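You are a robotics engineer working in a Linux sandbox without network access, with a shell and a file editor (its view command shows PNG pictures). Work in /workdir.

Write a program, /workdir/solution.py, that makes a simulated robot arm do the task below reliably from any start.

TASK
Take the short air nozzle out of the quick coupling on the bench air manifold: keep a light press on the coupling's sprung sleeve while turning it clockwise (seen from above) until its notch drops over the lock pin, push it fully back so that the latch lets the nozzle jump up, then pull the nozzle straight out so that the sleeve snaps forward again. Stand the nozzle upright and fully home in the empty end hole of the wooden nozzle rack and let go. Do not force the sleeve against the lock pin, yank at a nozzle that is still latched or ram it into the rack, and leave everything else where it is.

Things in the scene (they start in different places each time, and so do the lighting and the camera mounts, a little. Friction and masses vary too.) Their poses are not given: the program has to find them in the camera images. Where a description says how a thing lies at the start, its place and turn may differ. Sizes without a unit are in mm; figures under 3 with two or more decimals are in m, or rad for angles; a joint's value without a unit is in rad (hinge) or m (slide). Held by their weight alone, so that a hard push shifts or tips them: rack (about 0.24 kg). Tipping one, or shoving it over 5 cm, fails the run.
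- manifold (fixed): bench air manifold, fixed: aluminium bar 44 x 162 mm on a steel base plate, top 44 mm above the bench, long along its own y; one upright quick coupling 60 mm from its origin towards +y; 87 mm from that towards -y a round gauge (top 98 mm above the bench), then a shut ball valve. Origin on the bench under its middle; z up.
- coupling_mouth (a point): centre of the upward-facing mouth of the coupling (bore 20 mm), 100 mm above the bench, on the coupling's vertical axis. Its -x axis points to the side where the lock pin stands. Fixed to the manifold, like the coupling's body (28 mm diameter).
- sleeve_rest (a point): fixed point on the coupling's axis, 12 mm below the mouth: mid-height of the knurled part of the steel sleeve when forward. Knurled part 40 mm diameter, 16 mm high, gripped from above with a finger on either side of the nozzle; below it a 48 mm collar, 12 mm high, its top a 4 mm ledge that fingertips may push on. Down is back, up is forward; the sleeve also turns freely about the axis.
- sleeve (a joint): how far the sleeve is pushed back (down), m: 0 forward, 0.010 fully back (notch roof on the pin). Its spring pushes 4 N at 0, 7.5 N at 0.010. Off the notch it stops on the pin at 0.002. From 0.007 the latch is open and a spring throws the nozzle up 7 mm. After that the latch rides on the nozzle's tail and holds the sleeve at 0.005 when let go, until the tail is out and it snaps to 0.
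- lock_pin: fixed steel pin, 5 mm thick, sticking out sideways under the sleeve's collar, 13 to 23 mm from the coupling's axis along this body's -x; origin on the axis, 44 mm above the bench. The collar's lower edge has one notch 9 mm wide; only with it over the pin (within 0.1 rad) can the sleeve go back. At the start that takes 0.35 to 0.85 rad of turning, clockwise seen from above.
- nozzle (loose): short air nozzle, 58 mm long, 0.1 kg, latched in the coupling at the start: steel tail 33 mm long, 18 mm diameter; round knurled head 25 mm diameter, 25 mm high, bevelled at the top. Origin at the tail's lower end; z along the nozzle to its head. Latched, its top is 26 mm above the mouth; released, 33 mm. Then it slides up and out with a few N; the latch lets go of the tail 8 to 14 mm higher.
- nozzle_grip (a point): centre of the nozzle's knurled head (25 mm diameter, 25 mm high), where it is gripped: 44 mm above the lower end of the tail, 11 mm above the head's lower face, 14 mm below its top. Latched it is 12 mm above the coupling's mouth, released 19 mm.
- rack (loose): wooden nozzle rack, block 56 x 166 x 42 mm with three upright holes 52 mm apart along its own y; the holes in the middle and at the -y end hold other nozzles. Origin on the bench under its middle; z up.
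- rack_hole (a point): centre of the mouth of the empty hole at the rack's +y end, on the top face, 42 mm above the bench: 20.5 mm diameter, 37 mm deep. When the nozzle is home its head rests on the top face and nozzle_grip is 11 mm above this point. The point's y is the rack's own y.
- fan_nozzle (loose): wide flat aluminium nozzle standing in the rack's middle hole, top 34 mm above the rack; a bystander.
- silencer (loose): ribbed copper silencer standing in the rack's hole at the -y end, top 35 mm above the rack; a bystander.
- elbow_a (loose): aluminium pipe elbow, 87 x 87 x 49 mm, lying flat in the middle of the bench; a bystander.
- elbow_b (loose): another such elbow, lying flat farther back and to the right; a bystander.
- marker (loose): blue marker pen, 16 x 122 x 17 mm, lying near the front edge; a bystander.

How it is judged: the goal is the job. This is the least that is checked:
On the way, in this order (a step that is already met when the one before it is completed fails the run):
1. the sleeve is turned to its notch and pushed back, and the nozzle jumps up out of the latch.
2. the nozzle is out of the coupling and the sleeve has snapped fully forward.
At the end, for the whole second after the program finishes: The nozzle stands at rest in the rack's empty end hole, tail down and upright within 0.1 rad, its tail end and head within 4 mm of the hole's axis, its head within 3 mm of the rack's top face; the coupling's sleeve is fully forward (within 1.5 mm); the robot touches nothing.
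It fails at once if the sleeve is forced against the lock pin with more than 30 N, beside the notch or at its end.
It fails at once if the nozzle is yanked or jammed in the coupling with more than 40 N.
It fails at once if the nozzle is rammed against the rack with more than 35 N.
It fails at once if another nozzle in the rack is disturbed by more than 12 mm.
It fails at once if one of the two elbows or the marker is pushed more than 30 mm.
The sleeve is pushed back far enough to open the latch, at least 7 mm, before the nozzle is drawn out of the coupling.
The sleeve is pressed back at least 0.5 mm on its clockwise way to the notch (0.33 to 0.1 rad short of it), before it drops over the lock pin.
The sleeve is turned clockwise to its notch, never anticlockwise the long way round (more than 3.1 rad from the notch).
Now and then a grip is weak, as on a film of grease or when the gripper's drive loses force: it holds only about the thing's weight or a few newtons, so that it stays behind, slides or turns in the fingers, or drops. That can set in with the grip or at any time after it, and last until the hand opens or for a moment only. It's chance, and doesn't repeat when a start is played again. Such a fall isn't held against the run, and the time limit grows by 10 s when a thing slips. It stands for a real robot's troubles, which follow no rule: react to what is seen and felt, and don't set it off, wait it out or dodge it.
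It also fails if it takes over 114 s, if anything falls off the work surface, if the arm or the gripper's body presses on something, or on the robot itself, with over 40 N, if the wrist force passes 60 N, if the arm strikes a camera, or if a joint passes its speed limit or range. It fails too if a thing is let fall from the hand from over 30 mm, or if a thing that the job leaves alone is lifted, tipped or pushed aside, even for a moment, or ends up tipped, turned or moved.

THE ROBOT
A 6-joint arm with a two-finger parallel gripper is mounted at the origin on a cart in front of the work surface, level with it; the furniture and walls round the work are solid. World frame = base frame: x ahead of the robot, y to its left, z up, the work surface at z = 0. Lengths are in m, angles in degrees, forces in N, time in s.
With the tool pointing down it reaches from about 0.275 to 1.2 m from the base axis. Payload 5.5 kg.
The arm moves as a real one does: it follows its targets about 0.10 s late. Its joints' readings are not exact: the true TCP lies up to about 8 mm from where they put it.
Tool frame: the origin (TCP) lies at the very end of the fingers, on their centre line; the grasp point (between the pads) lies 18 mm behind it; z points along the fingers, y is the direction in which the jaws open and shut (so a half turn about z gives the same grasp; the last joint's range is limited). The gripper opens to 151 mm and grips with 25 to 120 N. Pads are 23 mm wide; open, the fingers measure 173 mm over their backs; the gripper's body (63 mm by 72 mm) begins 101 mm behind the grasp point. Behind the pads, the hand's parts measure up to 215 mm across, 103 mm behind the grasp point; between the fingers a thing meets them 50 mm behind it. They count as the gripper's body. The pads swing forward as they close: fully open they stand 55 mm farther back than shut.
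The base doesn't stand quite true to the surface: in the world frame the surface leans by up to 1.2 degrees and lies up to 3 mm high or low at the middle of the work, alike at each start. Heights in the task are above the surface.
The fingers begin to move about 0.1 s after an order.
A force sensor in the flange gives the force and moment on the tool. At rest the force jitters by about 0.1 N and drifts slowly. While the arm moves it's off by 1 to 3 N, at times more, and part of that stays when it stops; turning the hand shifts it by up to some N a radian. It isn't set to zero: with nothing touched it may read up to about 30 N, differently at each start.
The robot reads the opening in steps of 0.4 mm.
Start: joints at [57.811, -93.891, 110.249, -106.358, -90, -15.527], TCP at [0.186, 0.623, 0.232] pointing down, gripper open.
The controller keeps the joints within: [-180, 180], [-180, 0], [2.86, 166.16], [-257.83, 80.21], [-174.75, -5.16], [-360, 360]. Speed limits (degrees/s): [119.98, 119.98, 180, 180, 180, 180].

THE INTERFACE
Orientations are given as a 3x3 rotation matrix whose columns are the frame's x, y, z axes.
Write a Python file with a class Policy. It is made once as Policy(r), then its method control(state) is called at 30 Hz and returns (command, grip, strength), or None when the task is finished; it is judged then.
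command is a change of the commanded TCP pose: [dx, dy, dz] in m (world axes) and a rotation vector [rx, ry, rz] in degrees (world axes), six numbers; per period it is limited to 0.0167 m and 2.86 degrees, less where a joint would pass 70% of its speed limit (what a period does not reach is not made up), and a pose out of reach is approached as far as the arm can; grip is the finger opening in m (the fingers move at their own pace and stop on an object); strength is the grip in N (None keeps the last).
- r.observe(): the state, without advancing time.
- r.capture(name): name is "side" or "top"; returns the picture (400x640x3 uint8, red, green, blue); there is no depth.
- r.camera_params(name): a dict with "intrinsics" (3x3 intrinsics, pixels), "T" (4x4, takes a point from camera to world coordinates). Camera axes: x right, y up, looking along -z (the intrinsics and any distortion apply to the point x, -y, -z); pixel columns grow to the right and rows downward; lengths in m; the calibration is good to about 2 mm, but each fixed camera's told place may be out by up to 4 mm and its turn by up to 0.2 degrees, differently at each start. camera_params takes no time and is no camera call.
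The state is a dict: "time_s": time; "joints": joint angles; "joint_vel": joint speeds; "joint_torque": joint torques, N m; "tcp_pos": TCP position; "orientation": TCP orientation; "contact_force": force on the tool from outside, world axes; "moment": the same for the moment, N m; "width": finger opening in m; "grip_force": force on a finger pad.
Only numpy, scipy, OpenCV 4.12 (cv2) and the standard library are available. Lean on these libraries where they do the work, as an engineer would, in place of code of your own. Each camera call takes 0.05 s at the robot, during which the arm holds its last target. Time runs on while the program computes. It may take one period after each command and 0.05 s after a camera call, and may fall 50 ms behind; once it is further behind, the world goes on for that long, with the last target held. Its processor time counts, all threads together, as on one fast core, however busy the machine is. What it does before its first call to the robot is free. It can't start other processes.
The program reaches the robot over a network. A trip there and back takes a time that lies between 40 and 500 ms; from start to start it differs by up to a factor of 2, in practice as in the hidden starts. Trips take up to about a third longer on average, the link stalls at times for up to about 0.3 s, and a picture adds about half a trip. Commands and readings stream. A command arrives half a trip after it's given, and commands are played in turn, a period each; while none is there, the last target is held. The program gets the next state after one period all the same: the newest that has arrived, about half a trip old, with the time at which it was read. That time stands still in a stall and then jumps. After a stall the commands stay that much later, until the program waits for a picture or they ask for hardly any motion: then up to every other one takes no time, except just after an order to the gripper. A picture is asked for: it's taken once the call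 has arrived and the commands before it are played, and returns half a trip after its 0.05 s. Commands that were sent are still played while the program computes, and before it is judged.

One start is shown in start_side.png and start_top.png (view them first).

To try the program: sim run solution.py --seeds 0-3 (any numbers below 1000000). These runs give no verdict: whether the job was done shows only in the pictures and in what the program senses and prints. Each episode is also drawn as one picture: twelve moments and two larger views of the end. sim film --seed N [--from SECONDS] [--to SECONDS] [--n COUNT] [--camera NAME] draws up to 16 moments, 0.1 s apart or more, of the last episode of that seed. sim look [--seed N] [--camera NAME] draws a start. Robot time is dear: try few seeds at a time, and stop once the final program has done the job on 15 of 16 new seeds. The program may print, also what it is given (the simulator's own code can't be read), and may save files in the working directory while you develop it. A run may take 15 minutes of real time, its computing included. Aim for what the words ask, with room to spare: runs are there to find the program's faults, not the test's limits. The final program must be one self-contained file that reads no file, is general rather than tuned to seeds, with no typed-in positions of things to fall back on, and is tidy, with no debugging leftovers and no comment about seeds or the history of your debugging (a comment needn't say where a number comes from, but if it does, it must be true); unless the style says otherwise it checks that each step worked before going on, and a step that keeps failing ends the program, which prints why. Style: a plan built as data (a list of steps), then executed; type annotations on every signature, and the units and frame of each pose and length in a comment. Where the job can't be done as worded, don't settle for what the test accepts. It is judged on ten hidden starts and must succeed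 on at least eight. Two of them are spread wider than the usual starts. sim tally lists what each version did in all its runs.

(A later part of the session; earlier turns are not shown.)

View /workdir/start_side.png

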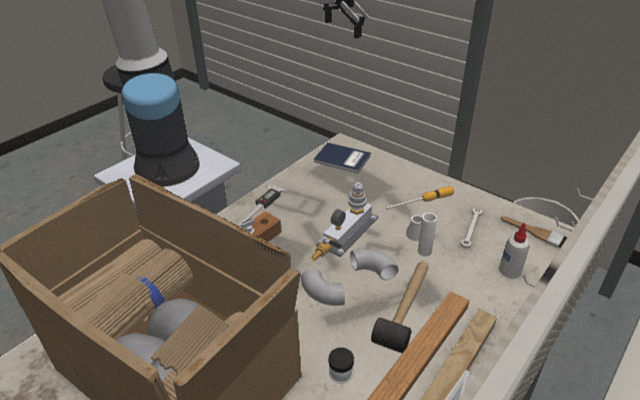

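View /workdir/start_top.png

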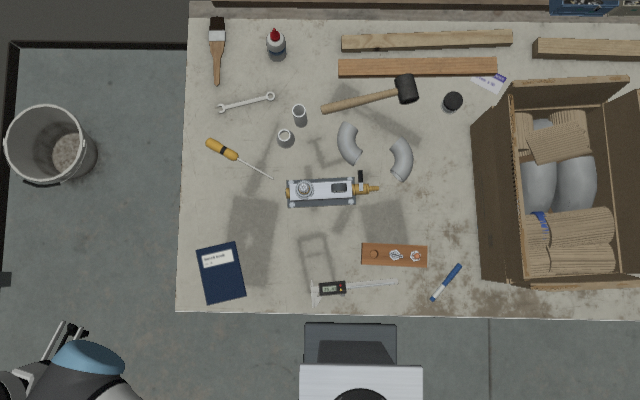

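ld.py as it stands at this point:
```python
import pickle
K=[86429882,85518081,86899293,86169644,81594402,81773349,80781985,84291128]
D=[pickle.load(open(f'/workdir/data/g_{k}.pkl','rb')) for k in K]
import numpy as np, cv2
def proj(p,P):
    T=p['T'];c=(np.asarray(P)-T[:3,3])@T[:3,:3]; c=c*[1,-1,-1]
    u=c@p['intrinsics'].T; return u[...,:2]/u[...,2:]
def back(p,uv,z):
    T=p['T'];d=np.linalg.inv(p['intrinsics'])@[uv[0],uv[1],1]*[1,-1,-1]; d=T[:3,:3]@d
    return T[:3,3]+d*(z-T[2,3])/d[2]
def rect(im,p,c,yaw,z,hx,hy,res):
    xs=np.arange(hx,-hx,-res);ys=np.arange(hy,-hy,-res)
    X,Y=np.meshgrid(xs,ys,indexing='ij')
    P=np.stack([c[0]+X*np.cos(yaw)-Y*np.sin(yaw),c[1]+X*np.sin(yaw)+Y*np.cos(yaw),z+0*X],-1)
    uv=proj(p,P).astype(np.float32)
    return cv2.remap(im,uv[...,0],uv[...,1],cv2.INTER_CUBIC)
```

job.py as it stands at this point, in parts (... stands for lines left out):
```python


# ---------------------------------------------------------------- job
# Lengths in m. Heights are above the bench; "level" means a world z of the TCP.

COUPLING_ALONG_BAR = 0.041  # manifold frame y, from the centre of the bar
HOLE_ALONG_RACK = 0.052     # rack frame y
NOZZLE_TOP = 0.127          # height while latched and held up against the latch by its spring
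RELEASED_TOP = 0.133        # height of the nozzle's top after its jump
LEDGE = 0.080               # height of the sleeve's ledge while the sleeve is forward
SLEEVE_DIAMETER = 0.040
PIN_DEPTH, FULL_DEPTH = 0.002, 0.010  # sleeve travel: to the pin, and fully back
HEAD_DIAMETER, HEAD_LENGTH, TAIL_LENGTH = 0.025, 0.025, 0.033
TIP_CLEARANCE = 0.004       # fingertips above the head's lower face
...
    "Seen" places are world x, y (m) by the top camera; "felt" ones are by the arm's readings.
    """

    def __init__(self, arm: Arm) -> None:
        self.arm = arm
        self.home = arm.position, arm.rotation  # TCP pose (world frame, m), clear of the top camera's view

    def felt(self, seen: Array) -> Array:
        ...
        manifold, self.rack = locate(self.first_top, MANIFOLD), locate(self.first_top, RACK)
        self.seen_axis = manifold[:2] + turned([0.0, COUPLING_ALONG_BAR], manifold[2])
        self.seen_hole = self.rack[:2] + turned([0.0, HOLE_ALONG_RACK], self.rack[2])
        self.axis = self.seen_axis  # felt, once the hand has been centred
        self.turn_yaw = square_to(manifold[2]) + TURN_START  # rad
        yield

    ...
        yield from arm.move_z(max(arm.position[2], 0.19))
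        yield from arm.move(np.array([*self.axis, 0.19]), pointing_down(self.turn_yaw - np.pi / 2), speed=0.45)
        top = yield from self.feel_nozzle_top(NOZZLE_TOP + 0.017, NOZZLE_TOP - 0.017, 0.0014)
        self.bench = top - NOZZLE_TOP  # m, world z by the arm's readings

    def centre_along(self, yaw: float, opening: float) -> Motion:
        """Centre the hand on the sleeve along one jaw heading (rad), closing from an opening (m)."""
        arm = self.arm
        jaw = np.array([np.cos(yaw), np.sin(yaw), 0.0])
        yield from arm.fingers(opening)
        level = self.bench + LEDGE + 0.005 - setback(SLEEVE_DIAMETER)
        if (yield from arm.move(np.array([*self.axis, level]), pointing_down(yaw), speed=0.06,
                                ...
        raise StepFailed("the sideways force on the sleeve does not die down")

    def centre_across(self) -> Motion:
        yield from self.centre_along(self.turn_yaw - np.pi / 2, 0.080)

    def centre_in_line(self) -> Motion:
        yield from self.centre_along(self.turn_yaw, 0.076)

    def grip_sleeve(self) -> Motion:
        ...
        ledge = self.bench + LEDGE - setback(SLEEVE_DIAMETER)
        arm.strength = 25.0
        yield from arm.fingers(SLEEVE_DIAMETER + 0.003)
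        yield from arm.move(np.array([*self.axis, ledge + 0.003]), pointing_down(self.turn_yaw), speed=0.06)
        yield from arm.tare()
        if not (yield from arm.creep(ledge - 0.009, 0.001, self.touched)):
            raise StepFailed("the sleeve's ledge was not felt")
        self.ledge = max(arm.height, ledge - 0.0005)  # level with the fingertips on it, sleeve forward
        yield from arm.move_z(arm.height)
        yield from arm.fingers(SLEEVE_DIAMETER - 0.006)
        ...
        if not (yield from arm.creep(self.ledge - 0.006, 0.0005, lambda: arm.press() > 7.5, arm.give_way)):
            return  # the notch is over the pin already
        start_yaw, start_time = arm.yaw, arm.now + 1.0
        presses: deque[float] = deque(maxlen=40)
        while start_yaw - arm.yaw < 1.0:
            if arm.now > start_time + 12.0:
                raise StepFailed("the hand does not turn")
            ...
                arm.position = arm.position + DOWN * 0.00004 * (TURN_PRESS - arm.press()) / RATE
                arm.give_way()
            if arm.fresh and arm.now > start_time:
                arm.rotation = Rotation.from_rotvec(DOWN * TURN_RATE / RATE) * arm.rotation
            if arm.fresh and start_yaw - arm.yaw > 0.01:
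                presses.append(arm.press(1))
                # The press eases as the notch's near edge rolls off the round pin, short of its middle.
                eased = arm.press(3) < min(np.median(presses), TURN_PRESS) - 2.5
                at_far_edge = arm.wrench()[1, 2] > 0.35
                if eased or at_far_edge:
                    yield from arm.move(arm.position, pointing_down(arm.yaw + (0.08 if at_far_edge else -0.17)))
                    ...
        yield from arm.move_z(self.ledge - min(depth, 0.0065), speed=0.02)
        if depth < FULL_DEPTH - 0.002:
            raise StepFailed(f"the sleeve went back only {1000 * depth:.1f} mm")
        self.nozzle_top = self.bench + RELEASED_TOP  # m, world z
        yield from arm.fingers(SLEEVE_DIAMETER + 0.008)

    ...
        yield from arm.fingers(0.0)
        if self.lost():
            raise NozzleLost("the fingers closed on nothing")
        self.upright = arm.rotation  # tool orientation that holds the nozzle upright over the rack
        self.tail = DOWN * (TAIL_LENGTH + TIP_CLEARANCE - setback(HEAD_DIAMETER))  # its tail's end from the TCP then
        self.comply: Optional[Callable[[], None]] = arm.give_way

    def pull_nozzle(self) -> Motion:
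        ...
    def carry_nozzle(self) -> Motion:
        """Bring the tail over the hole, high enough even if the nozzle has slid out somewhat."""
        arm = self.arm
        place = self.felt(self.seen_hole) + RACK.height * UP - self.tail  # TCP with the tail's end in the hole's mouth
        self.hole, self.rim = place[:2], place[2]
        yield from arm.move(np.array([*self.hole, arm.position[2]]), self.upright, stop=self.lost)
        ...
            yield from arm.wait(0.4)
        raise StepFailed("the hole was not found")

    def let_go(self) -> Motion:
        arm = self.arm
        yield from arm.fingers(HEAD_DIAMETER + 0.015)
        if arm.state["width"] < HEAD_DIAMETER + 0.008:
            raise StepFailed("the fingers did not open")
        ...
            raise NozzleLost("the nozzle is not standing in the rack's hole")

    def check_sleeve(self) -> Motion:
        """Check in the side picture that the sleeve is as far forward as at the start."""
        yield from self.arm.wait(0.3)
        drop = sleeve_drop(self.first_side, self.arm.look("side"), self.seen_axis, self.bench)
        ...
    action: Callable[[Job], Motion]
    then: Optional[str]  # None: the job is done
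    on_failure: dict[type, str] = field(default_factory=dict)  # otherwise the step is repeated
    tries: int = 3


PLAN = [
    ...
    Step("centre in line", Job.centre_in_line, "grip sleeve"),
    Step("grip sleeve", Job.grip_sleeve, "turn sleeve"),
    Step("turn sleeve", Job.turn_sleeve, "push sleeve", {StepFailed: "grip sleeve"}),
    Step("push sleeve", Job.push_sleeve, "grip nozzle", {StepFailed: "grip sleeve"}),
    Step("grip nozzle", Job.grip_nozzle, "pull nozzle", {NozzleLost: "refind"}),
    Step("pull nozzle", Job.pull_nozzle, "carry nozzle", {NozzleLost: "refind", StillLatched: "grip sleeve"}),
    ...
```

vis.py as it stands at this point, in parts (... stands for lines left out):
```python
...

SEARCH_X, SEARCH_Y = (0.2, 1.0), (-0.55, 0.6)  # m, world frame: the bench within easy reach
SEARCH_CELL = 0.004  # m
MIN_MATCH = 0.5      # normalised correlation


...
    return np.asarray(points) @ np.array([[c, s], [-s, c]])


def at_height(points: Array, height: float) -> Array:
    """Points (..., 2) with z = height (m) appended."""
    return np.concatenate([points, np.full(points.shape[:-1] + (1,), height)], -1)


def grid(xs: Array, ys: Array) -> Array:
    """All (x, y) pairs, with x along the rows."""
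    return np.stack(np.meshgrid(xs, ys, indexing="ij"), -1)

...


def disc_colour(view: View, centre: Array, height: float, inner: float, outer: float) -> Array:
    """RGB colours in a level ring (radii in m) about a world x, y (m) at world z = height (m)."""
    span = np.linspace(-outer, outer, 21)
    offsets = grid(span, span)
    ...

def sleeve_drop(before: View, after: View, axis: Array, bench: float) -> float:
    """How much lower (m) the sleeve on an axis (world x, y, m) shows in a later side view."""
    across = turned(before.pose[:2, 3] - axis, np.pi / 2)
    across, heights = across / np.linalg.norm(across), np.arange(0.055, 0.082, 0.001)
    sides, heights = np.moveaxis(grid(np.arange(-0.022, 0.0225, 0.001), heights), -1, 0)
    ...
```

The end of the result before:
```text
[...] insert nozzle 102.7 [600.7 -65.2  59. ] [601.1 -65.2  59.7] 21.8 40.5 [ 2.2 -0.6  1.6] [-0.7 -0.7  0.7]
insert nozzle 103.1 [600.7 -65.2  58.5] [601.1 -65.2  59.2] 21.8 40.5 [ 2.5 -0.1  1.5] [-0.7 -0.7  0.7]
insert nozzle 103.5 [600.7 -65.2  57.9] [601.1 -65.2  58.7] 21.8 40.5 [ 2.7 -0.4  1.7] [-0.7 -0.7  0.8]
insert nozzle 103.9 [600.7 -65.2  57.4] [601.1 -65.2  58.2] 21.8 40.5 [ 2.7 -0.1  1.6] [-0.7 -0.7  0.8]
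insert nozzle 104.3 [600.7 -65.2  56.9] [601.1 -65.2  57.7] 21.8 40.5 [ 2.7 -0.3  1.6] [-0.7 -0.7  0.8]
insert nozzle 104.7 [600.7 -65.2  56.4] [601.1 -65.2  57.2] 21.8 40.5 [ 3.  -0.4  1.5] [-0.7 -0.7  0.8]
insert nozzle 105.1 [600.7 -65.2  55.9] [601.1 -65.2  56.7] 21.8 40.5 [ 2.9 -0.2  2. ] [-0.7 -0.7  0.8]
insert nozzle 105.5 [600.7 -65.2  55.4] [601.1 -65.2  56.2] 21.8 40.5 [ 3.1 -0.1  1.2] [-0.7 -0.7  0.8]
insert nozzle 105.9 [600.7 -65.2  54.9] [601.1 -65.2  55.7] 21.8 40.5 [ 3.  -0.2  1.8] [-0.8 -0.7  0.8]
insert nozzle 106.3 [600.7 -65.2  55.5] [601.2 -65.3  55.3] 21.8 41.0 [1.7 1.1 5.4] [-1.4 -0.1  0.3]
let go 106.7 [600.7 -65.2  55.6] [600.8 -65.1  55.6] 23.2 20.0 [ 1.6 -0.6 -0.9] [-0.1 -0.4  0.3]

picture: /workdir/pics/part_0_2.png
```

```bash
cd /workdir; python3 - <<'E'
def rep(s,a,b):
    assert s.count(a)==1,a
    return s.replace(a,b)
s=open('job.py').read()
s=rep(s,'''    def __init__(self, arm: Arm) -> None:
        self.arm = arm
''','''    first_top: View    # pictures from before anything was moved
    first_side: View
    last_top: View     # picture from the latest inspection
    rack: Array        # seen pose of the rack: x m, y m, yaw rad
    seen_hole: Array   # seen x, y of the empty hole, m
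    seen_axis: Array   # seen x, y of the coupling's axis, m
    axis: Array        # felt x, y of the coupling's axis, m (the seen ones until the hand is centred)
    bench: float       # felt world z of the bench under the coupling, m
    turn_yaw: float    # world heading of the jaws at which the sleeve's turn begins, rad
    ledge: float       # level with the fingertips on the ledge of the forward sleeve, m
    nozzle_top: float  # felt world z of the released nozzle's top, m
    grip_level: float  # level at which the nozzle is gripped in the coupling, m
    upright: Rotation  # tool orientation (world frame) that holds the nozzle upright over the rack
    tail: Array        # from the TCP to the end of the tail in that orientation, world axes, m
    comply: Optional[Callable[[], None]]  # how the hand gives way in that orientation
    hole: Array        # world x, y of the TCP with the tail over the hole, m
    rim: float         # level with the end of the tail in the hole's mouth, m
    fallen: Optional[tuple[Array, Array]]  # lying nozzle: seen x, y of its head (m), unit tail-to-head x, y

    def __init__(self, arm: Arm) -> None:
        self.arm = arm
''')
s=rep(s,"self.axis = self.seen_axis  # felt, once the hand has been centred","self.axis = self.seen_axis")
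s=rep(s," + TURN_START  # rad"," + TURN_START")
s=rep(s,"top - NOZZLE_TOP  # m, world z by the arm's readings","top - NOZZLE_TOP")
s=rep(s,"0.0005)  # level with the fingertips on it, sleeve forward","0.0005)  # friction can keep the sleeve a little back")
s=rep(s,"RELEASED_TOP  # m, world z","RELEASED_TOP")
s=rep(s,"arm.rotation  # tool orientation that holds the nozzle upright over the rack","arm.rotation")
s=rep(s,"  # its tail's end from the TCP then","")
s=rep(s,"self.comply: Optional[Callable[[], None]] = arm.give_way","self.comply = arm.give_way")
s=rep(s,"  # TCP with the tail's end in the hole's mouth","")
s=rep(s,"PIN_DEPTH, FULL_DEPTH = 0.002, 0.010  # sleeve travel: to the pin, and fully back","FULL_DEPTH = 0.010          # travel of the sleeve when fully back")
s=rep(s,'def centre_along(self, yaw: float, opening: float)','def centre_along(self, yaw: float)')
s=rep(s,", closing from an opening (m).",".")
s=rep(s,"arm.fingers(opening)","arm.fingers(2 * SLEEVE_DIAMETER)")
s=rep(s,"np.pi / 2, 0.080)","np.pi / 2)");s=rep(s,"self.turn_yaw, 0.076)","self.turn_yaw)")
s=rep(s,"        presses: deque[float] = deque(maxlen=40)\n","        loads: deque[Array] = deque(maxlen=40)  # recent press (N) and moment about the vertical (N m)\n")
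s=rep(s,"                presses.append(arm.press(1))\n","                loads.append(arm.wrench(1)[:, 2])\n                usual_press, usual_moment = np.median(loads, axis=0)\n")
s=rep(s,"min(np.median(presses), TURN_PRESS)","min(usual_press, TURN_PRESS)")
s=rep(s,"arm.wrench()[1, 2] > 0.35","arm.wrench()[1, 2] > min(usual_moment + 0.15, 0.4)")
s=rep(s,'''    Step("push sleeve", Job.push_sleeve, "grip nozzle", {StepFailed: "grip sleeve"}),''','''    Step("push sleeve", Job.push_sleeve, "grip nozzle", {StepFailed: "grip sleeve"}, tries=4),''')
s=rep(s,'''    def let_go(self) -> Motion:
''','''    def let_go(self) -> Motion:
        """Open the fingers just far enough to clear the head."""
''')
s=rep(s,'''        """Check in the side picture''','''        """Check in the side picture''')
s=rep(s,"    tries: int = 3\n","    tries: int = 3  # the program ends when the step has failed this often\n")
s=rep(s,"SLEEVE_DIAMETER = 0.040\n","SLEEVE_DIAMETER = 0.040     # knurled part\n")
s=rep(s,"SAFE_LEVEL = 0.18           # at which","SAFE_LEVEL = 0.18           # level at which")
s=rep(s,"# Lengths in m. Heights are above the bench; \"level\" means a world z of the TCP.","# Lengths in m, forces in N. A \"height\" is above the bench; a \"level\" is a world z of the TCP.")
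open('job.py','w').write(s)
v=open('vis.py').read()
v='''"""Move the air nozzle from the manifold's quick coupling to the empty hole of the nozzle rack.

The top camera finds the manifold and the rack. Touching the coupling then ties the
camera's picture to the arm's readings, and every contact is made by feel. The job is
the list PLAN near the end of this file; Policy executes it.

Units are m, rad, N and s, and poses are in the world (base) frame, unless a comment says otherwise.
"""
'''+v
v=rep(v,"MIN_MATCH = 0.5 ","MIN_MATCH = 0.4 ")
v=rep(v,"def at_height(points: Array, height: float)","def at_height(points: Array, height: float)")
v=rep(v,'"""All (x, y) pairs, with x along the rows."""','"""All (x, y) pairs, with x running down the first axis."""')
v=rep(v,"    \"\"\"RGB colours in a level ring","    \"\"\"RGB colours in a horizontal ring")
open('vis.py','w').write(v)
E
cat vis.py arm.py job.py > solution.py; sed -n '/^# -* arm/,$p' solution.py; awk 'length>120' solution.py; python3 -m pyflakes solution.py 2>&1 | head
```

```bash
cd /workdir; F=""; for s in $(seq 500 523); do F="$F $(sim look --seed $s --camera top | awk '{print $2}')"; done; cat > sc.py <<'E'
from ld import *
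from solution import *
import sys
p=D[3]['top_p']
for f in sys.argv[1:]:
  im=cv2.imread(f)[...,::-1].astype(np.float32); v=View(im,p['intrinsics'],p['T']); o=[]
  for B in(MANIFOLD,RACK):
    q,s=match_block(v,B); im2=im.copy(); c=v.project(np.array([*q[:2],.04])).astype(int)
    cv2.circle(im2,tuple(c.tolist()),42,np.median(im[150:280,200:450],(0,1)).tolist(),-1)
    o.append('%s %.2f next %.2f'%(q.round(2),s,match_block(View(im2,p['intrinsics'],p['T']),B)[1]))
  print(*o)
E
python3 sc.py $F
```

```text
# ---------------------------------------------------------------- arm

RATE = 30.0             # Hz, control periods
MAX_SHIFT, MAX_TURN = 0.0166, 2.85  # m and degrees, per period
WRIST_RANGE = 270.0     # degrees, either way, within which big turns keep the last joint
FINGER_LINK = 0.080     # m, radius of the arc on which the pads swing
FLANGE_LEVER = 0.40     # m, from the force sensor to the pads
SIDE_STIFFNESS = 6000.0  # N/m, sideways, of the arm with a fixed thing in its grip
SAG_STIFFNESS = 10000.0  # N/m, vertical force per deflection that shows in the readings
LOOP_DELAY = 0.36       # s, from a command to the reading of its effect, about
UP, DOWN = np.array([0.0, 0.0, 1.0]), np.array([0.0, 0.0, -1.0])  # world frame
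Motion = Generator[None, None, Any]  # yields once per control period


def pointing_down(yaw: float) -> Rotation:
    """Tool orientation (world frame), fingers down, jaws opening along the heading yaw (rad)."""
    c, s = np.cos(yaw), np.sin(yaw)
    return Rotation.from_matrix([[-s, c, 0.0], [c, s, 0.0], [0.0, 0.0, -1.0]])


def setback(width: float) -> float:
    """How far (m) the fingertips stand behind the TCP at an opening (m)."""
    return FINGER_LINK - float(np.sqrt(FINGER_LINK ** 2 - (width / 2) ** 2))


class Arm:
    """The commanded pose, the readings, and basic motions. Poses: TCP in the world frame, m."""

    def __init__(self, robot: Any) -> None:
        self.robot = robot
        self.readings: deque[dict] = deque([robot.observe()], maxlen=60)
        self.position = np.array(self.state["tcp_pos"], float)
        self.rotation = Rotation.from_matrix(self.state["orientation"])
        self.sent = self.position, self.rotation  # the pose that the commands so far add up to
        self.width, self.strength = float(self.state["width"]), 25.0  # m, N
        self.bias = np.zeros((2, 3))  # force (N) and moment (N m) with nothing touched, tool frame
        self.fresh = True             # whether this period brought a new reading

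    @property
    def state(self) -> dict:
        return self.readings[-1]

    @property
    def now(self) -> float:
        return self.state["time_s"]

    @property
    def height(self) -> float:
        """Measured world z of the TCP, m."""
        return float(self.state["tcp_pos"][2])

    @property
    def yaw(self) -> float:
        """Measured heading of the jaws, rad."""
        return float(np.arctan2(self.state["orientation"][1][1], self.state["orientation"][0][1]))

    def update(self, state: dict) -> None:
        self.fresh = state["time_s"] > self.now
        if self.fresh:
            self.readings.append(state)

    def command(self) -> Array:
        """The change (m and degrees, world axes) that takes the controller towards the target."""
        shift = self.position - self.sent[0]
        turn = (self.rotation * self.sent[1].inv()).as_rotvec(degrees=True)
        share = 1.0 / max(1.0, np.linalg.norm(shift) / MAX_SHIFT, np.linalg.norm(turn) / MAX_TURN)
        self.sent = self.sent[0] + share * shift, Rotation.from_rotvec(share * turn, degrees=True) * self.sent[1]
        return share * np.concatenate([shift, turn])

    def look(self, camera: str) -> View:
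        params = self.robot.camera_params(camera)
        return View(self.robot.capture(camera).astype(np.float32),
                    np.array(params["intrinsics"]), np.array(params["T"]))

    def raw_wrench(self, count: int) -> Array:
        """Mean force and moment of the last readings, tool frame."""
        return np.mean([np.array([s["contact_force"], s["moment"]]) @ s["orientation"]
                        for s in list(self.readings)[-count:]], 0)

    def wrench(self, count: int = 2) -> Array:
        """Force (N) and moment (N m) on the tool since the last tare, world axes."""
        return (self.raw_wrench(count) - self.bias) @ np.transpose(self.state["orientation"])

    def press(self, count: int = 2) -> float:
        """Force (N) with which the hand presses down."""
        return float(self.wrench(count)[0, 2])

    def side_force(self, count: int = 2) -> Array:
        """Horizontal force (N, world axes) on the pads, from the moment, which is the finer gauge."""
        moment = self.wrench(count)[1]
        return np.array([-moment[1], moment[0], 0.0]) / FLANGE_LEVER

    def wait(self, seconds: float) -> Motion:
        until = self.now + seconds
        while self.now < until:
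            yield

    def settle(self) -> Motion:
        """Wait until the readings show that the last command has been carried out."""
        start = self.now
        yield from self.wait(0.35)
        while self.now < start + 2.0:
            recent = list(self.readings)[-4:]
            still = (np.ptp([s["tcp_pos"] for s in recent], axis=0).max() < 0.00015
                     and np.ptp([s["orientation"] for s in recent], axis=0).max() < 0.002
                     and np.ptp([s["width"] for s in recent]) < 0.0006)
            arrived = np.linalg.norm(self.state["tcp_pos"] - self.position) < 0.0002
            if still and (arrived or self.now > start + 0.7):
                return
            yield

    def tare(self) -> Motion:
        """With nothing touched: make up any motion that the controller left out, and zero the sensor."""
        yield from self.settle()
        if np.linalg.norm(self.state["tcp_pos"] - self.position) > 0.002:
            yield from self.settle()
            self.sent = np.array(self.state["tcp_pos"]), Rotation.from_matrix(self.state["orientation"])
            yield from self.settle()
        yield from self.wait(0.15)
        self.bias = self.raw_wrench(7)

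    def move(self, position: Array, rotation: Optional[Rotation] = None, speed: float = 0.3,
             stop: Optional[Callable[[], bool]] = None) -> Motion:
        """Go smoothly along a line at up to `speed` (m/s); returns whether `stop` cut it short."""
        start, start_rotation = self.position, self.rotation
        path = np.asarray(position) - start
        turn = np.zeros(3) if rotation is None else (rotation * start_rotation.inv()).as_rotvec()
        if abs(self.state["joints"][5] - np.degrees(turn[2])) > WRIST_RANGE and abs(turn[2]) > np.pi / 2:
            turn *= 1.0 - 2 * np.pi / np.linalg.norm(turn)  # the other way round
        distance, angle = np.linalg.norm(path), np.linalg.norm(turn)
        seconds = max(np.pi / 2 * max(distance / speed, angle / 1.4), np.sqrt(5.0 * distance), 0.15)
        for phase in np.linspace(0.0, np.pi, int(np.ceil(seconds * RATE)) + 1)[1:]:
            if stop is not None and stop():
                return True
            share = (1 - np.cos(phase)) / 2
            self.position = start + share * path
            self.rotation = Rotation.from_rotvec(share * turn) * start_rotation
            yield
        return False

    def move_z(self, height: float, speed: float = 0.15, stop: Optional[Callable[[], bool]] = None) -> Motion:
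        return (yield from self.move(np.array([*self.position[:2], height]), speed=speed, stop=stop))

    def fingers(self, width: float) -> Motion:
        """Order an opening (m) and wait until the fingers are there or have stopped on something."""
        self.width, until = width, self.now + 2.0
        yield from self.wait(0.3)
        while self.now < until and abs(self.state["width"] - width) > 0.001:
            if width < self.state["width"] and self.state["grip_force"] > 0.8 * self.strength:
                return
            yield

    def give_way(self) -> None:
        """Shift the target for one period so as to relieve the sideways force."""
        if self.fresh:
            velocity = 1.1 * self.side_force() / SIDE_STIFFNESS  # m/s
            self.position = self.position + np.clip(velocity, -0.003, 0.003) / RATE

    def give_way_and_twist(self) -> None:
        """As give_way, and also turn the target so as to relieve the moment about the vertical."""
        self.give_way()
        if self.fresh:
            moment = self.wrench()[1, 2]  # N m
            rate = 0.6 * (moment - np.clip(moment, -0.03, 0.03))  # rad/s
            self.rotation = Rotation.from_rotvec([0.0, 0.0, np.clip(rate, -0.1, 0.1) / RATE]) * self.rotation

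    def creep(self, height: float, lead: float, stop: Callable[[], bool],
              comply: Optional[Callable[[], None]] = None) -> Motion:
        """Feel the way up or down to a world z (m); returns whether `stop` cut it short.

        The target runs at most `lead` (m) ahead of the readings, which bounds the
        force on a hard stop however late the readings come.
        """
        sign = np.sign(height - self.position[2])
        until = self.now + 3.0 + abs(height - self.position[2]) / lead
        while sign * (height - self.position[2]) > 1e-6:
            if stop():
                return True
            if self.now > until:
                raise StepFailed("the arm does not follow its target")
            room = lead - sign * (self.position[2] + self.press(10) / SAG_STIFFNESS - self.height)
            step = min(lead / LOOP_DELAY / RATE, max(room, 0.0), sign * (height - self.position[2]))
            self.position = self.position - sign * step * DOWN
            if comply is not None:
                comply()
            yield
        return False


# ---------------------------------------------------------------- job
# Lengths in m, forces in N. A "height" is above the bench; a "level" is a world z of the TCP.

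COUPLING_ALONG_BAR = 0.041  # manifold frame y, from the centre of the bar
HOLE_ALONG_RACK = 0.052     # rack frame y
NOZZLE_TOP = 0.127          # height while latched and held up against the latch by its spring
RELEASED_TOP = 0.133        # height of the nozzle's top after its jump
LEDGE = 0.080               # height of the sleeve's ledge while the sleeve is forward
SLEEVE_DIAMETER = 0.040     # knurled part
FULL_DEPTH = 0.010          # travel of the sleeve when fully back
HEAD_DIAMETER, HEAD_LENGTH, TAIL_LENGTH = 0.025, 0.025, 0.033
TIP_CLEARANCE = 0.004       # fingertips above the head's lower face
MAX_SLIDE = 0.016           # how far the nozzle can slide out of the fingers and still be held
SAFE_LEVEL = 0.18           # level at which the fingers and a held nozzle clear the manifold
TURN_START = 0.47           # rad, jaw heading from the manifold's x at which the turn begins
TURN_PRESS = 10.0           # N, on the sleeve while it is turned
TURN_RATE = 0.17            # rad/s
BENCH_SLOPE = np.array([0.012, -0.006])  # dz/dx and dz/dy, world frame, found by touching the bench
# A seen offset (x, y, 1) from the coupling as the arm reads it; fitted to where the hole's walls were felt.
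SEEN_TO_FELT = np.array([[1.0, 0.0057, 0.0005], [0.0, 1.0099, 0.0004]])
LYING_TILT = 0.1            # rad, of a lying nozzle, which rests on its head's edge and its tail
PICK_LEAN = 0.70            # rad, of the hand towards the head when it picks up a lying nozzle
SEARCH_OFFSETS = [turned([0.0018 * ring, 0.0], angle)  # m, world x and y, from the expected hole
                  for ring in range(1, 4) for angle in np.arange(6 * ring) * np.pi / (3 * ring)]


class StillLatched(StepFailed):
    """The nozzle does not come out."""


class NozzleLost(StepFailed):
    """The nozzle is not in the fingers."""


def square_to(yaw: float) -> float:
    """The one of yaw (rad) and its half turn that is nearer to world x."""
    return (yaw + np.pi / 2) % np.pi - np.pi / 2


class Job:
    """What is known of the scene, and the actions that the plan is made of.

    "Seen" places are world x, y (m) by the top camera; "felt" ones are by the arm's readings.
    """

    first_top: View    # pictures from before anything was moved
    first_side: View
    last_top: View     # picture from the latest inspection
    rack: Array        # seen pose of the rack: x m, y m, yaw rad
    seen_hole: Array   # seen x, y of the empty hole, m
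    seen_axis: Array   # seen x, y of the coupling's axis, m
    axis: Array        # felt x, y of the coupling's axis, m (the seen ones until the hand is centred)
    bench: float       # felt world z of the bench under the coupling, m
    turn_yaw: float    # world heading of the jaws at which the sleeve's turn begins, rad
    ledge: float       # level with the fingertips on the ledge of the forward sleeve, m
    nozzle_top: float  # felt world z of the released nozzle's top, m
    grip_level: float  # level at which the nozzle is gripped in the coupling, m
    upright: Rotation  # tool orientation (world frame) that holds the nozzle upright over the rack
    tail: Array        # from the TCP to the end of the tail in that orientation, world axes, m
    comply: Optional[Callable[[], None]]  # how the hand gives way in that orientation
    hole: Array        # world x, y of the TCP with the tail over the hole, m
    rim: float         # level with the end of the tail in the hole's mouth, m
    fallen: Optional[tuple[Array, Array]]  # lying nozzle: seen x, y of its head (m), unit tail-to-head x, y

    def __init__(self, arm: Arm) -> None:
        self.arm = arm
        self.home = arm.position  # TCP (world frame, m), clear of the top camera's view

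    def felt(self, seen: Array) -> Array:
        """The arm's x, y, z (m) of the place on the bench that is seen at x, y (m)."""
        offset = SEEN_TO_FELT @ [*seen - self.seen_axis, 1.0]
        foot = self.axis + BENCH_SLOPE * (LEDGE - MANIFOLD.height)  # the coupling leans with the bench
        return np.array([*foot + offset, self.bench + BENCH_SLOPE @ offset])

    def touched(self) -> bool:
        """Whether the open or empty fingers have met something."""
        return self.arm.state["grip_force"] > 0.5 or self.arm.press() > 5.0

    def lost(self) -> bool:
        """Whether the fingers have closed further than the nozzle's head lets them."""
        return self.arm.state["width"] < HEAD_DIAMETER - 0.009

    def survey(self) -> Motion:
        """Find the coupling and the rack's empty hole."""
        self.first_top, self.first_side = self.arm.look("top"), self.arm.look("side")
        manifold, self.rack = locate(self.first_top, MANIFOLD), locate(self.first_top, RACK)
        self.seen_axis = manifold[:2] + turned([0.0, COUPLING_ALONG_BAR], manifold[2])
        self.seen_hole = self.rack[:2] + turned([0.0, HOLE_ALONG_RACK], self.rack[2])
        self.axis = self.seen_axis
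        self.turn_yaw = square_to(manifold[2]) + TURN_START
        yield

    def feel_nozzle_top(self, highest: float, lowest: float, lead: float) -> Motion:
        """World z (m) of the nozzle's top, felt for with shut fingers between two levels (m)."""
        arm = self.arm
        yield from arm.fingers(0.0)
        yield from arm.move(np.array([*self.axis, highest]), speed=0.15)
        yield from arm.tare()
        if not (yield from arm.creep(lowest, lead, self.touched)):
            raise NozzleLost("no nozzle was felt in the coupling")
        top = arm.height
        yield from arm.move_z(top + 0.004)
< truncated lines 292-391 >
...)
        if depth < FULL_DEPTH - 0.002:
            raise StepFailed(f"the sleeve went back only {1000 * depth:.1f} mm")
        self.nozzle_top = self.bench + RELEASED_TOP
        yield from arm.fingers(SLEEVE_DIAMETER + 0.008)

    def grip_nozzle(self) -> Motion:
        """Grip the head, with the hand already turned as it will be at the rack."""
        arm = self.arm
        self.grip_level = self.nozzle_top - HEAD_LENGTH + TIP_CLEARANCE - setback(HEAD_DIAMETER)
        yield from arm.fingers(SLEEVE_DIAMETER + 0.008)
        yield from arm.move(np.array([*self.axis, self.grip_level]), pointing_down(square_to(self.rack[2])), speed=0.1)
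        arm.width = HEAD_DIAMETER + 0.007
        yield from arm.tare()
        arm.strength = 40.0
        yield from arm.fingers(0.0)
        if self.lost():
            raise NozzleLost("the fingers closed on nothing")
        self.upright = arm.rotation
        self.tail = DOWN * (TAIL_LENGTH + TIP_CLEARANCE - setback(HEAD_DIAMETER))
        self.comply = arm.give_way

    def pull_nozzle(self) -> Motion:
        """Draw the nozzle straight up, clear of everything on the bench."""
        arm = self.arm

        def slipping() -> bool:
            return self.lost() or arm.state["grip_force"] < 0.4 * arm.strength

        def trouble() -> bool:
            return arm.press() < -15.0 or slipping()

        for lift, lead in ((0.004, 0.0008), (0.022, 0.003)):
            if (yield from arm.creep(self.grip_level + lift, lead, trouble, arm.give_way)):
                if slipping():
                    if not self.lost() and arm.position[2] > self.grip_level + 0.012:  # well back into the bore
                        yield from arm.creep(self.grip_level + 0.012, 0.002, lambda: arm.press() > 3.0)
                    raise NozzleLost("the grip gave way")
                yield from arm.move_z(arm.height - 0.001)
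                raise StillLatched("the latch still holds the nozzle")
        if arm.press(4) < -4.0:
            raise NozzleLost("the latch still drags, so the nozzle has slid in the fingers")
        yield from arm.move_z(SAFE_LEVEL, stop=self.lost)
        yield from arm.wait(0.2)
        if self.lost():
            raise NozzleLost("the nozzle stayed behind")

    def refind_in_coupling(self) -> Motion:
        """After a slip, feel how high the nozzle has stayed in the coupling."""
        arm = self.arm
        latched = self.bench + NOZZLE_TOP
        highest = min(self.nozzle_top + arm.position[2] - self.grip_level, latched + 0.022) + 0.002
        yield from arm.move_z(arm.height)
        yield from arm.fingers(SLEEVE_DIAMETER)
        yield from arm.move_z(max(arm.position[2], highest + 0.002))
        self.nozzle_top = yield from self.feel_nozzle_top(highest, latched - 0.005, 0.0011)
        if self.nozzle_top < latched + 0.002:
            raise StillLatched("the nozzle has latched again")

    def carry_nozzle(self) -> Motion:
        """Bring the tail over the hole, high enough even if the nozzle has slid out somewhat."""
        arm = self.arm
        place = self.felt(self.seen_hole) + RACK.height * UP - self.tail
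        self.hole, self.rim = place[:2], place[2]
        yield from arm.move(np.array([*self.hole, arm.position[2]]), self.upright, stop=self.lost)
        yield from arm.move_z(self.rim + MAX_SLIDE, stop=self.lost)
        yield from arm.tare()
        if self.lost():
            raise NozzleLost("the nozzle fell on the way")

    def sight_nozzle(self) -> Motion:
        """Line up a picked-up nozzle with the hole; the leaning hand leaves it in the top camera's view."""
        arm = self.arm
        head = np.array([*self.seen_hole, RACK.height + MAX_SLIDE + TAIL_LENGTH + HEAD_LENGTH / 2])
        self.hole = self.hole - head_offset(arm.look("top"), head)
        yield from arm.move(np.array([*self.hole, arm.position[2]]))

    def lower_nozzle(self) -> Motion:
        """Lower the nozzle until it lands, slowest where its head should come home."""
        arm = self.arm
        home = self.rim - TAIL_LENGTH
        for level, lead in ((home + 0.002, 0.001), (home - 0.010, 0.0006)):
            if (yield from arm.creep(level, lead, lambda: arm.press() > 3.5 or self.lost(), self.comply)):
                if not self.lost():
                    return
                break
        raise NozzleLost("the nozzle left the fingers over the rack")

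    def insert_nozzle(self) -> Motion:
        """Put the nozzle home, tapping round for the hole if the tail lands beside it."""
        arm = self.arm
        offsets = list(SEARCH_OFFSETS)
        while offsets:
            yield from self.lower_nozzle()
            if arm.height < self.rim - 0.012:
                yield from arm.move_z(arm.height + 0.0002)
                return
            if len(offsets) == len(SEARCH_OFFSETS):
                # The rim pushes the tail's rounded end towards the hole; the arm's own flex adds a pull inwards.
                push = arm.side_force()[:2] + 0.35 * arm.press() * self.hole / np.linalg.norm(self.hole)
                likeliest = 0.0012 * push / max(np.linalg.norm(push), 1.0)
                offsets.sort(key=lambda offset: np.linalg.norm(offset - likeliest))
            yield from arm.move_z(arm.height + 0.002)
            yield from arm.move(np.array([*self.hole + offsets.pop(0), arm.position[2]]))
            yield from arm.wait(0.4)
        raise StepFailed("the hole was not found")

    def let_go(self) -> Motion:
        """Open the fingers just far enough to clear the head."""
        arm = self.arm
        yield from arm.fingers(HEAD_DIAMETER + 0.015)
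        if arm.state["width"] < HEAD_DIAMETER + 0.008:
            raise StepFailed("the fingers did not open")

    def inspect(self) -> Motion:
        """Go back to where the arm began and check the outcome in the pictures."""
        arm = self.arm
        yield from arm.move_z(max(arm.position[2], SAFE_LEVEL))
        yield from arm.move(self.home, self.jaws_along(np.array([1.0, 0.0, 0.0])), speed=0.45)
        yield from arm.settle()
        self.last_top = arm.look("top")
        self.rack = fit_edges(self.last_top, RACK, self.rack)
        self.seen_hole = self.rack[:2] + turned([0.0, HOLE_ALONG_RACK], self.rack[2])
        if not stands_in_hole(self.first_top, self.last_top, self.seen_hole):
            raise NozzleLost("the nozzle is not standing in the rack's hole")

    def check_sleeve(self) -> Motion:
        """Check in the side picture that the sleeve is as far forward as at the start."""
        yield from self.arm.wait(0.3)
        drop = sleeve_drop(self.first_side, self.arm.look("side"), self.seen_axis, self.bench)
        if drop > 0.002:
            raise StepFailed(f"the sleeve is still {1000 * drop:.0f} mm back")

    def find_nozzle(self) -> Motion:
        """Look for the nozzle on the bench; failing that, go back over the coupling."""
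        arm = self.arm
        self.fallen = fallen_nozzle(self.first_top, self.last_top, self.seen_axis)
        if self.fallen is None:
            yield from arm.move(np.array([*self.axis, SAFE_LEVEL]), pointing_down(square_to(self.rack[2])), speed=0.45)
            raise NozzleLost("the nozzle is not on the bench")

    def lying_pose(self) -> tuple[Array, Array, Array]:
        """The lying nozzle's felt head centre (m), its tail-to-head unit vector and the level one across it."""
        centre, heading = self.fallen
        across = np.cross(UP, [*heading, 0.0])
        head = self.felt(centre) + (HEAD_DIAMETER + HEAD_LENGTH * LYING_TILT) / 2 * UP
        return head, Rotation.from_rotvec(-LYING_TILT * across).apply([*heading, 0.0]), across

    def jaws_along(self, direction: Array) -> Rotation:
        """Fingers down and jaws along a level direction, by the smaller turn from the present target."""
        jaw = direction * np.copysign(1.0, direction @ self.arm.rotation.as_matrix()[:, 1])
        return pointing_down(np.arctan2(jaw[1], jaw[0]))

    def come_down(self, level: float) -> Motion:
        """Lower the hand to a level (m) just over the bench, backing off if it meets something."""
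        arm = self.arm

        def bumped() -> bool:
            return np.linalg.norm(arm.wrench()[0]) > 6.0

        yield from arm.tare()
        if ((yield from arm.move_z(level + 0.012, speed=0.06, stop=bumped))
                or (yield from arm.creep(level, 0.003, bumped))):
            if arm.height > level + 0.004:
                yield from arm.move_z(SAFE_LEVEL)
                raise StepFailed("something is in the way near the fallen nozzle")
            yield from arm.move_z(arm.height + 0.001)
        yield from arm.wait(0.3)

    def take_lying(self, grasp: Array, rotation: Rotation) -> Motion:
        """Close on the lying nozzle with the TCP at a pose (world frame, m), and lift it."""
        arm = self.arm
        arm.width = HEAD_DIAMETER + 0.015
        yield from arm.move(np.array([*grasp[:2], SAFE_LEVEL]), self.jaws_along(rotation.as_matrix()[:, 1]), speed=0.45)
        yield from arm.move(np.array([*grasp[:2], 0.12]), rotation)
        yield from self.come_down(grasp[2])
        yield from arm.fingers(0.0)
        yield from arm.move_z(SAFE_LEVEL, speed=0.25, stop=self.lost)
        if self.lost():
            yield from arm.fingers(HEAD_DIAMETER + 0.015)
            raise NozzleLost("the nozzle was not picked up")

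    def turn_round(self) -> Motion:
        """The hand has room to lean only towards +y, where the arm began: lay the head that way if need be."""
        arm = self.arm
        centre, heading = self.fallen
        if heading[1] > -0.1:
            return
        head, _, across = self.lying_pose()
        yield from self.take_lying(head - 0.010 * UP, self.jaws_along(across))
        self.fallen = centre - TAIL_LENGTH * heading, -heading  # end for end, on the same patch of bench
        head = self.lying_pose()[0]
        yield from arm.move(np.array([*head[:2], 0.13]), Rotation.from_rotvec(np.pi * UP) * arm.rotation)
        yield from self.come_down(head[2] - 0.010)
        if self.lost():
            raise NozzleLost("the nozzle fell again")
        yield from arm.fingers(HEAD_DIAMETER + 0.015)
        yield from arm.move_z(SAFE_LEVEL, speed=0.25)

    def pick_up(self) -> Motion:
        """Take a lying nozzle by its head, leaning so that it can then be held upright over the rack."""
        arm = self.arm
        head, along, across = self.lying_pose()
        leaning = Rotation.from_rotvec(PICK_LEAN * across) * self.jaws_along(across)
        grasp = head - 0.002 * along - 0.004 * UP + setback(HEAD_DIAMETER) * leaning.as_matrix()[:, 2]
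        yield from self.take_lying(grasp, leaning)
        over_rack = np.array([*turned([0.0, 1.0], self.rack[2]), 0.0])  # world, away from the other nozzles
        stand_up = Rotation.align_vectors([UP, over_rack], [along, np.cross(along, across)])[0]
        self.upright = stand_up * leaning
        self.tail = stand_up.apply(head - (HEAD_LENGTH / 2 + TAIL_LENGTH) * along - grasp)
        self.comply = None  # the moment tells the sideways force only while the fingers point down
        yield from arm.move(arm.position, self.jaws_along(across))
        jaw = self.upright.as_matrix()[:, 1]
        yield from arm.move(arm.position, pointing_down(np.arctan2(jaw[1], jaw[0])))


@dataclass(frozen=True)
class Step:
    """An action, and where the plan goes on after it or after each kind of failure."""
    name: str
    action: Callable[[Job], Motion]
    then: Optional[str]  # None: the job is done
    on_failure: dict[type, str] = field(default_factory=dict)  # otherwise the step is repeated
    tries: int = 3  # the program ends when the step has failed this often


PLAN = [
    Step("survey", Job.survey, "touch nozzle"),
    Step("touch nozzle", Job.touch_nozzle, "centre across", tries=2),
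    Step("centre across", Job.centre_across, "centre in line"),
    Step("centre in line", Job.centre_in_line, "grip sleeve"),
    Step("grip sleeve", Job.grip_sleeve, "turn sleeve"),
    Step("turn sleeve", Job.turn_sleeve, "push sleeve", {StepFailed: "grip sleeve"}),
    Step("push sleeve", Job.push_sleeve, "grip nozzle", {StepFailed: "grip sleeve"}, tries=4),
    Step("grip nozzle", Job.grip_nozzle, "pull nozzle", {NozzleLost: "refind"}),
    Step("pull nozzle", Job.pull_nozzle, "carry nozzle", {NozzleLost: "refind", StillLatched: "grip sleeve"}),
    Step("carry nozzle", Job.carry_nozzle, "insert nozzle", {NozzleLost: "inspect"}),
    Step("insert nozzle", Job.insert_nozzle, "let go", {NozzleLost: "inspect"}, tries=2),
    Step("let go", Job.let_go, "inspect"),
    Step("inspect", Job.inspect, "check sleeve", {NozzleLost: "find nozzle"}, tries=5),
    Step("check sleeve", Job.check_sleeve, None, tries=2),
    # Reached only after a slip.
    Step("find nozzle", Job.find_nozzle, "turn round", {NozzleLost: "refind", StepFailed: "inspect"}, tries=4),
    Step("turn round", Job.turn_round, "pick up", {NozzleLost: "inspect", StepFailed: "inspect"}, tries=2),
    Step("pick up", Job.pick_up, "carry again", {NozzleLost: "inspect", StepFailed: "inspect"}, tries=2),
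    Step("carry again", Job.carry_nozzle, "sight nozzle", {NozzleLost: "inspect"}, tries=2),
    Step("sight nozzle", Job.sight_nozzle, "insert nozzle"),
    Step("refind", Job.refind_in_coupling, "grip nozzle", {StillLatched: "grip sleeve", NozzleLost: "inspect"}, tries=2),
]


class Policy:
    """Executes PLAN, one control period at a time."""

    def __init__(self, robot: Any) -> None:
        self.arm = Arm(robot)
        self.job = Job(self.arm)
        self.step = PLAN[0]
        self.run = self.execute()

    def execute(self) -> Motion:
        steps = {step.name: step for step in PLAN}
        failures = dict.fromkeys(steps, 0)
        while True:
            step = self.step
            try:
                yield from step.action(self.job)
                following = step.then
            except StepFailed as failure:
                failures[step.name] += 1
                print(f"{self.arm.now:.1f} s: '{step.name}' failed: {failure}")
                if failures[step.name] >= step.tries:
                    print(f"Giving up: '{step.name}' failed {step.tries} time(s).")
                    return
                following = step.on_failure.get(type(failure), step.name)
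            if following is None:
                print(f"{self.arm.now:.1f} s: done")
                return
            self.step = steps[following]

    def control(self, state: dict) -> Optional[tuple[Array, float, float]]:
        """The change of the TCP target (m and degrees, world axes), the opening (m) and the grip (N)."""
        self.arm.update(state)
        try:
            next(self.run)
        except StopIteration:
            return None
        return self.arm.command(), self.arm.width, self.arm.strength
    Step("refind", Job.refind_in_coupling, "grip nozzle", {StillLatched: "grip sleeve", NozzleLost: "inspect"}, tries=2),
```

```text
[ 0.56 -0.04 -0.1 ] 0.66 next 0.40 [0.43 0.16 0.21] 0.88 next 0.69
[0.52 0.07 0.  ] 0.65 next 0.41 [ 0.65 -0.14  0.21] 0.85 next 0.69
[0.58 0.   0.  ] 0.69 next 0.45 [0.56 0.27 0.21] 0.87 next 0.70
[0.58 0.01 0.  ] 0.70 next 0.44 [ 0.46  0.05 -0.1 ] 0.91 next 0.68
[ 0.57 -0.09  0.1 ] 0.63 next 0.43 [0.5  0.22 0.31] 0.89 next 0.67
[0.61 0.03 0.31] 0.67 next 0.41 [ 0.57  0.31 -0.1 ] 0.87 next 0.70
[ 0.5   0.27 -0.1 ] 0.68 next 0.40 [ 0.43 -0.09 -0.21] 0.90 next 0.69
[0.48 0.07 0.  ] 0.68 next 0.43 [ 0.58 -0.04 -0.21] 0.85 next 0.68
[ 0.53 -0.06 -0.21] 0.70 next 0.41 [ 0.43  0.11 -0.1 ] 0.89 next 0.70
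[0.64 0.03 0.1 ] 0.65 next 0.42 [ 0.47  0.15 -0.21] 0.90 next 0.71
[0.55 0.07 0.  ] 0.59 next 0.45 [ 0.42 -0.11  0.21] 0.89 next 0.73
[0.56 0.08 0.21] 0.74 next 0.41 [ 0.44 -0.11 -0.31] 0.88 next 0.69
[ 0.49  0.15 -0.21] 0.62 next 0.43 [ 0.56 -0.08  0.  ] 0.84 next 0.67
[ 0.47 -0.   -0.1 ] 0.61 next 0.44 [0.56 0.26 0.  ] 0.86 next 0.67
[ 0.6   0.09 -0.1 ] 0.63 next 0.42 [ 0.5  -0.16 -0.21] 0.84 next 0.70
[ 0.61 -0.09  0.31] 0.58 next 0.44 [ 0.42  0.09 -0.1 ] 0.91 next 0.68
[ 0.44 -0.02  0.  ] 0.60 next 0.43 [0.57 0.13 0.1 ] 0.86 next 0.67
[ 0.57 -0.05 -0.21] 0.66 next 0.43 [ 0.52  0.19 -0.21] 0.89 next 0.67
[0.44 0.08 0.1 ] 0.73 next 0.41 [ 0.53 -0.15  0.  ] 0.86 next 0.69
[0.55 0.13 0.  ] 0.69 next 0.41 [ 0.47 -0.11 -0.21] 0.88 next 0.72
[ 0.55  0.13 -0.1 ] 0.73 next 0.42 [ 0.49 -0.2  -0.1 ] 0.86 next 0.71
[ 0.62 -0.1  -0.21] 0.58 next 0.44 [ 0.46  0.14 -0.21] 0.90 next 0.71
[ 0.57 -0.05 -0.21] 0.64 next 0.42 [ 0.46  0.13 -0.21] 0.91 next 0.69
[ 0.47 -0.09  0.  ] 0.61 next 0.41 [0.54 0.17 0.21] 0.91 next 0.70
```

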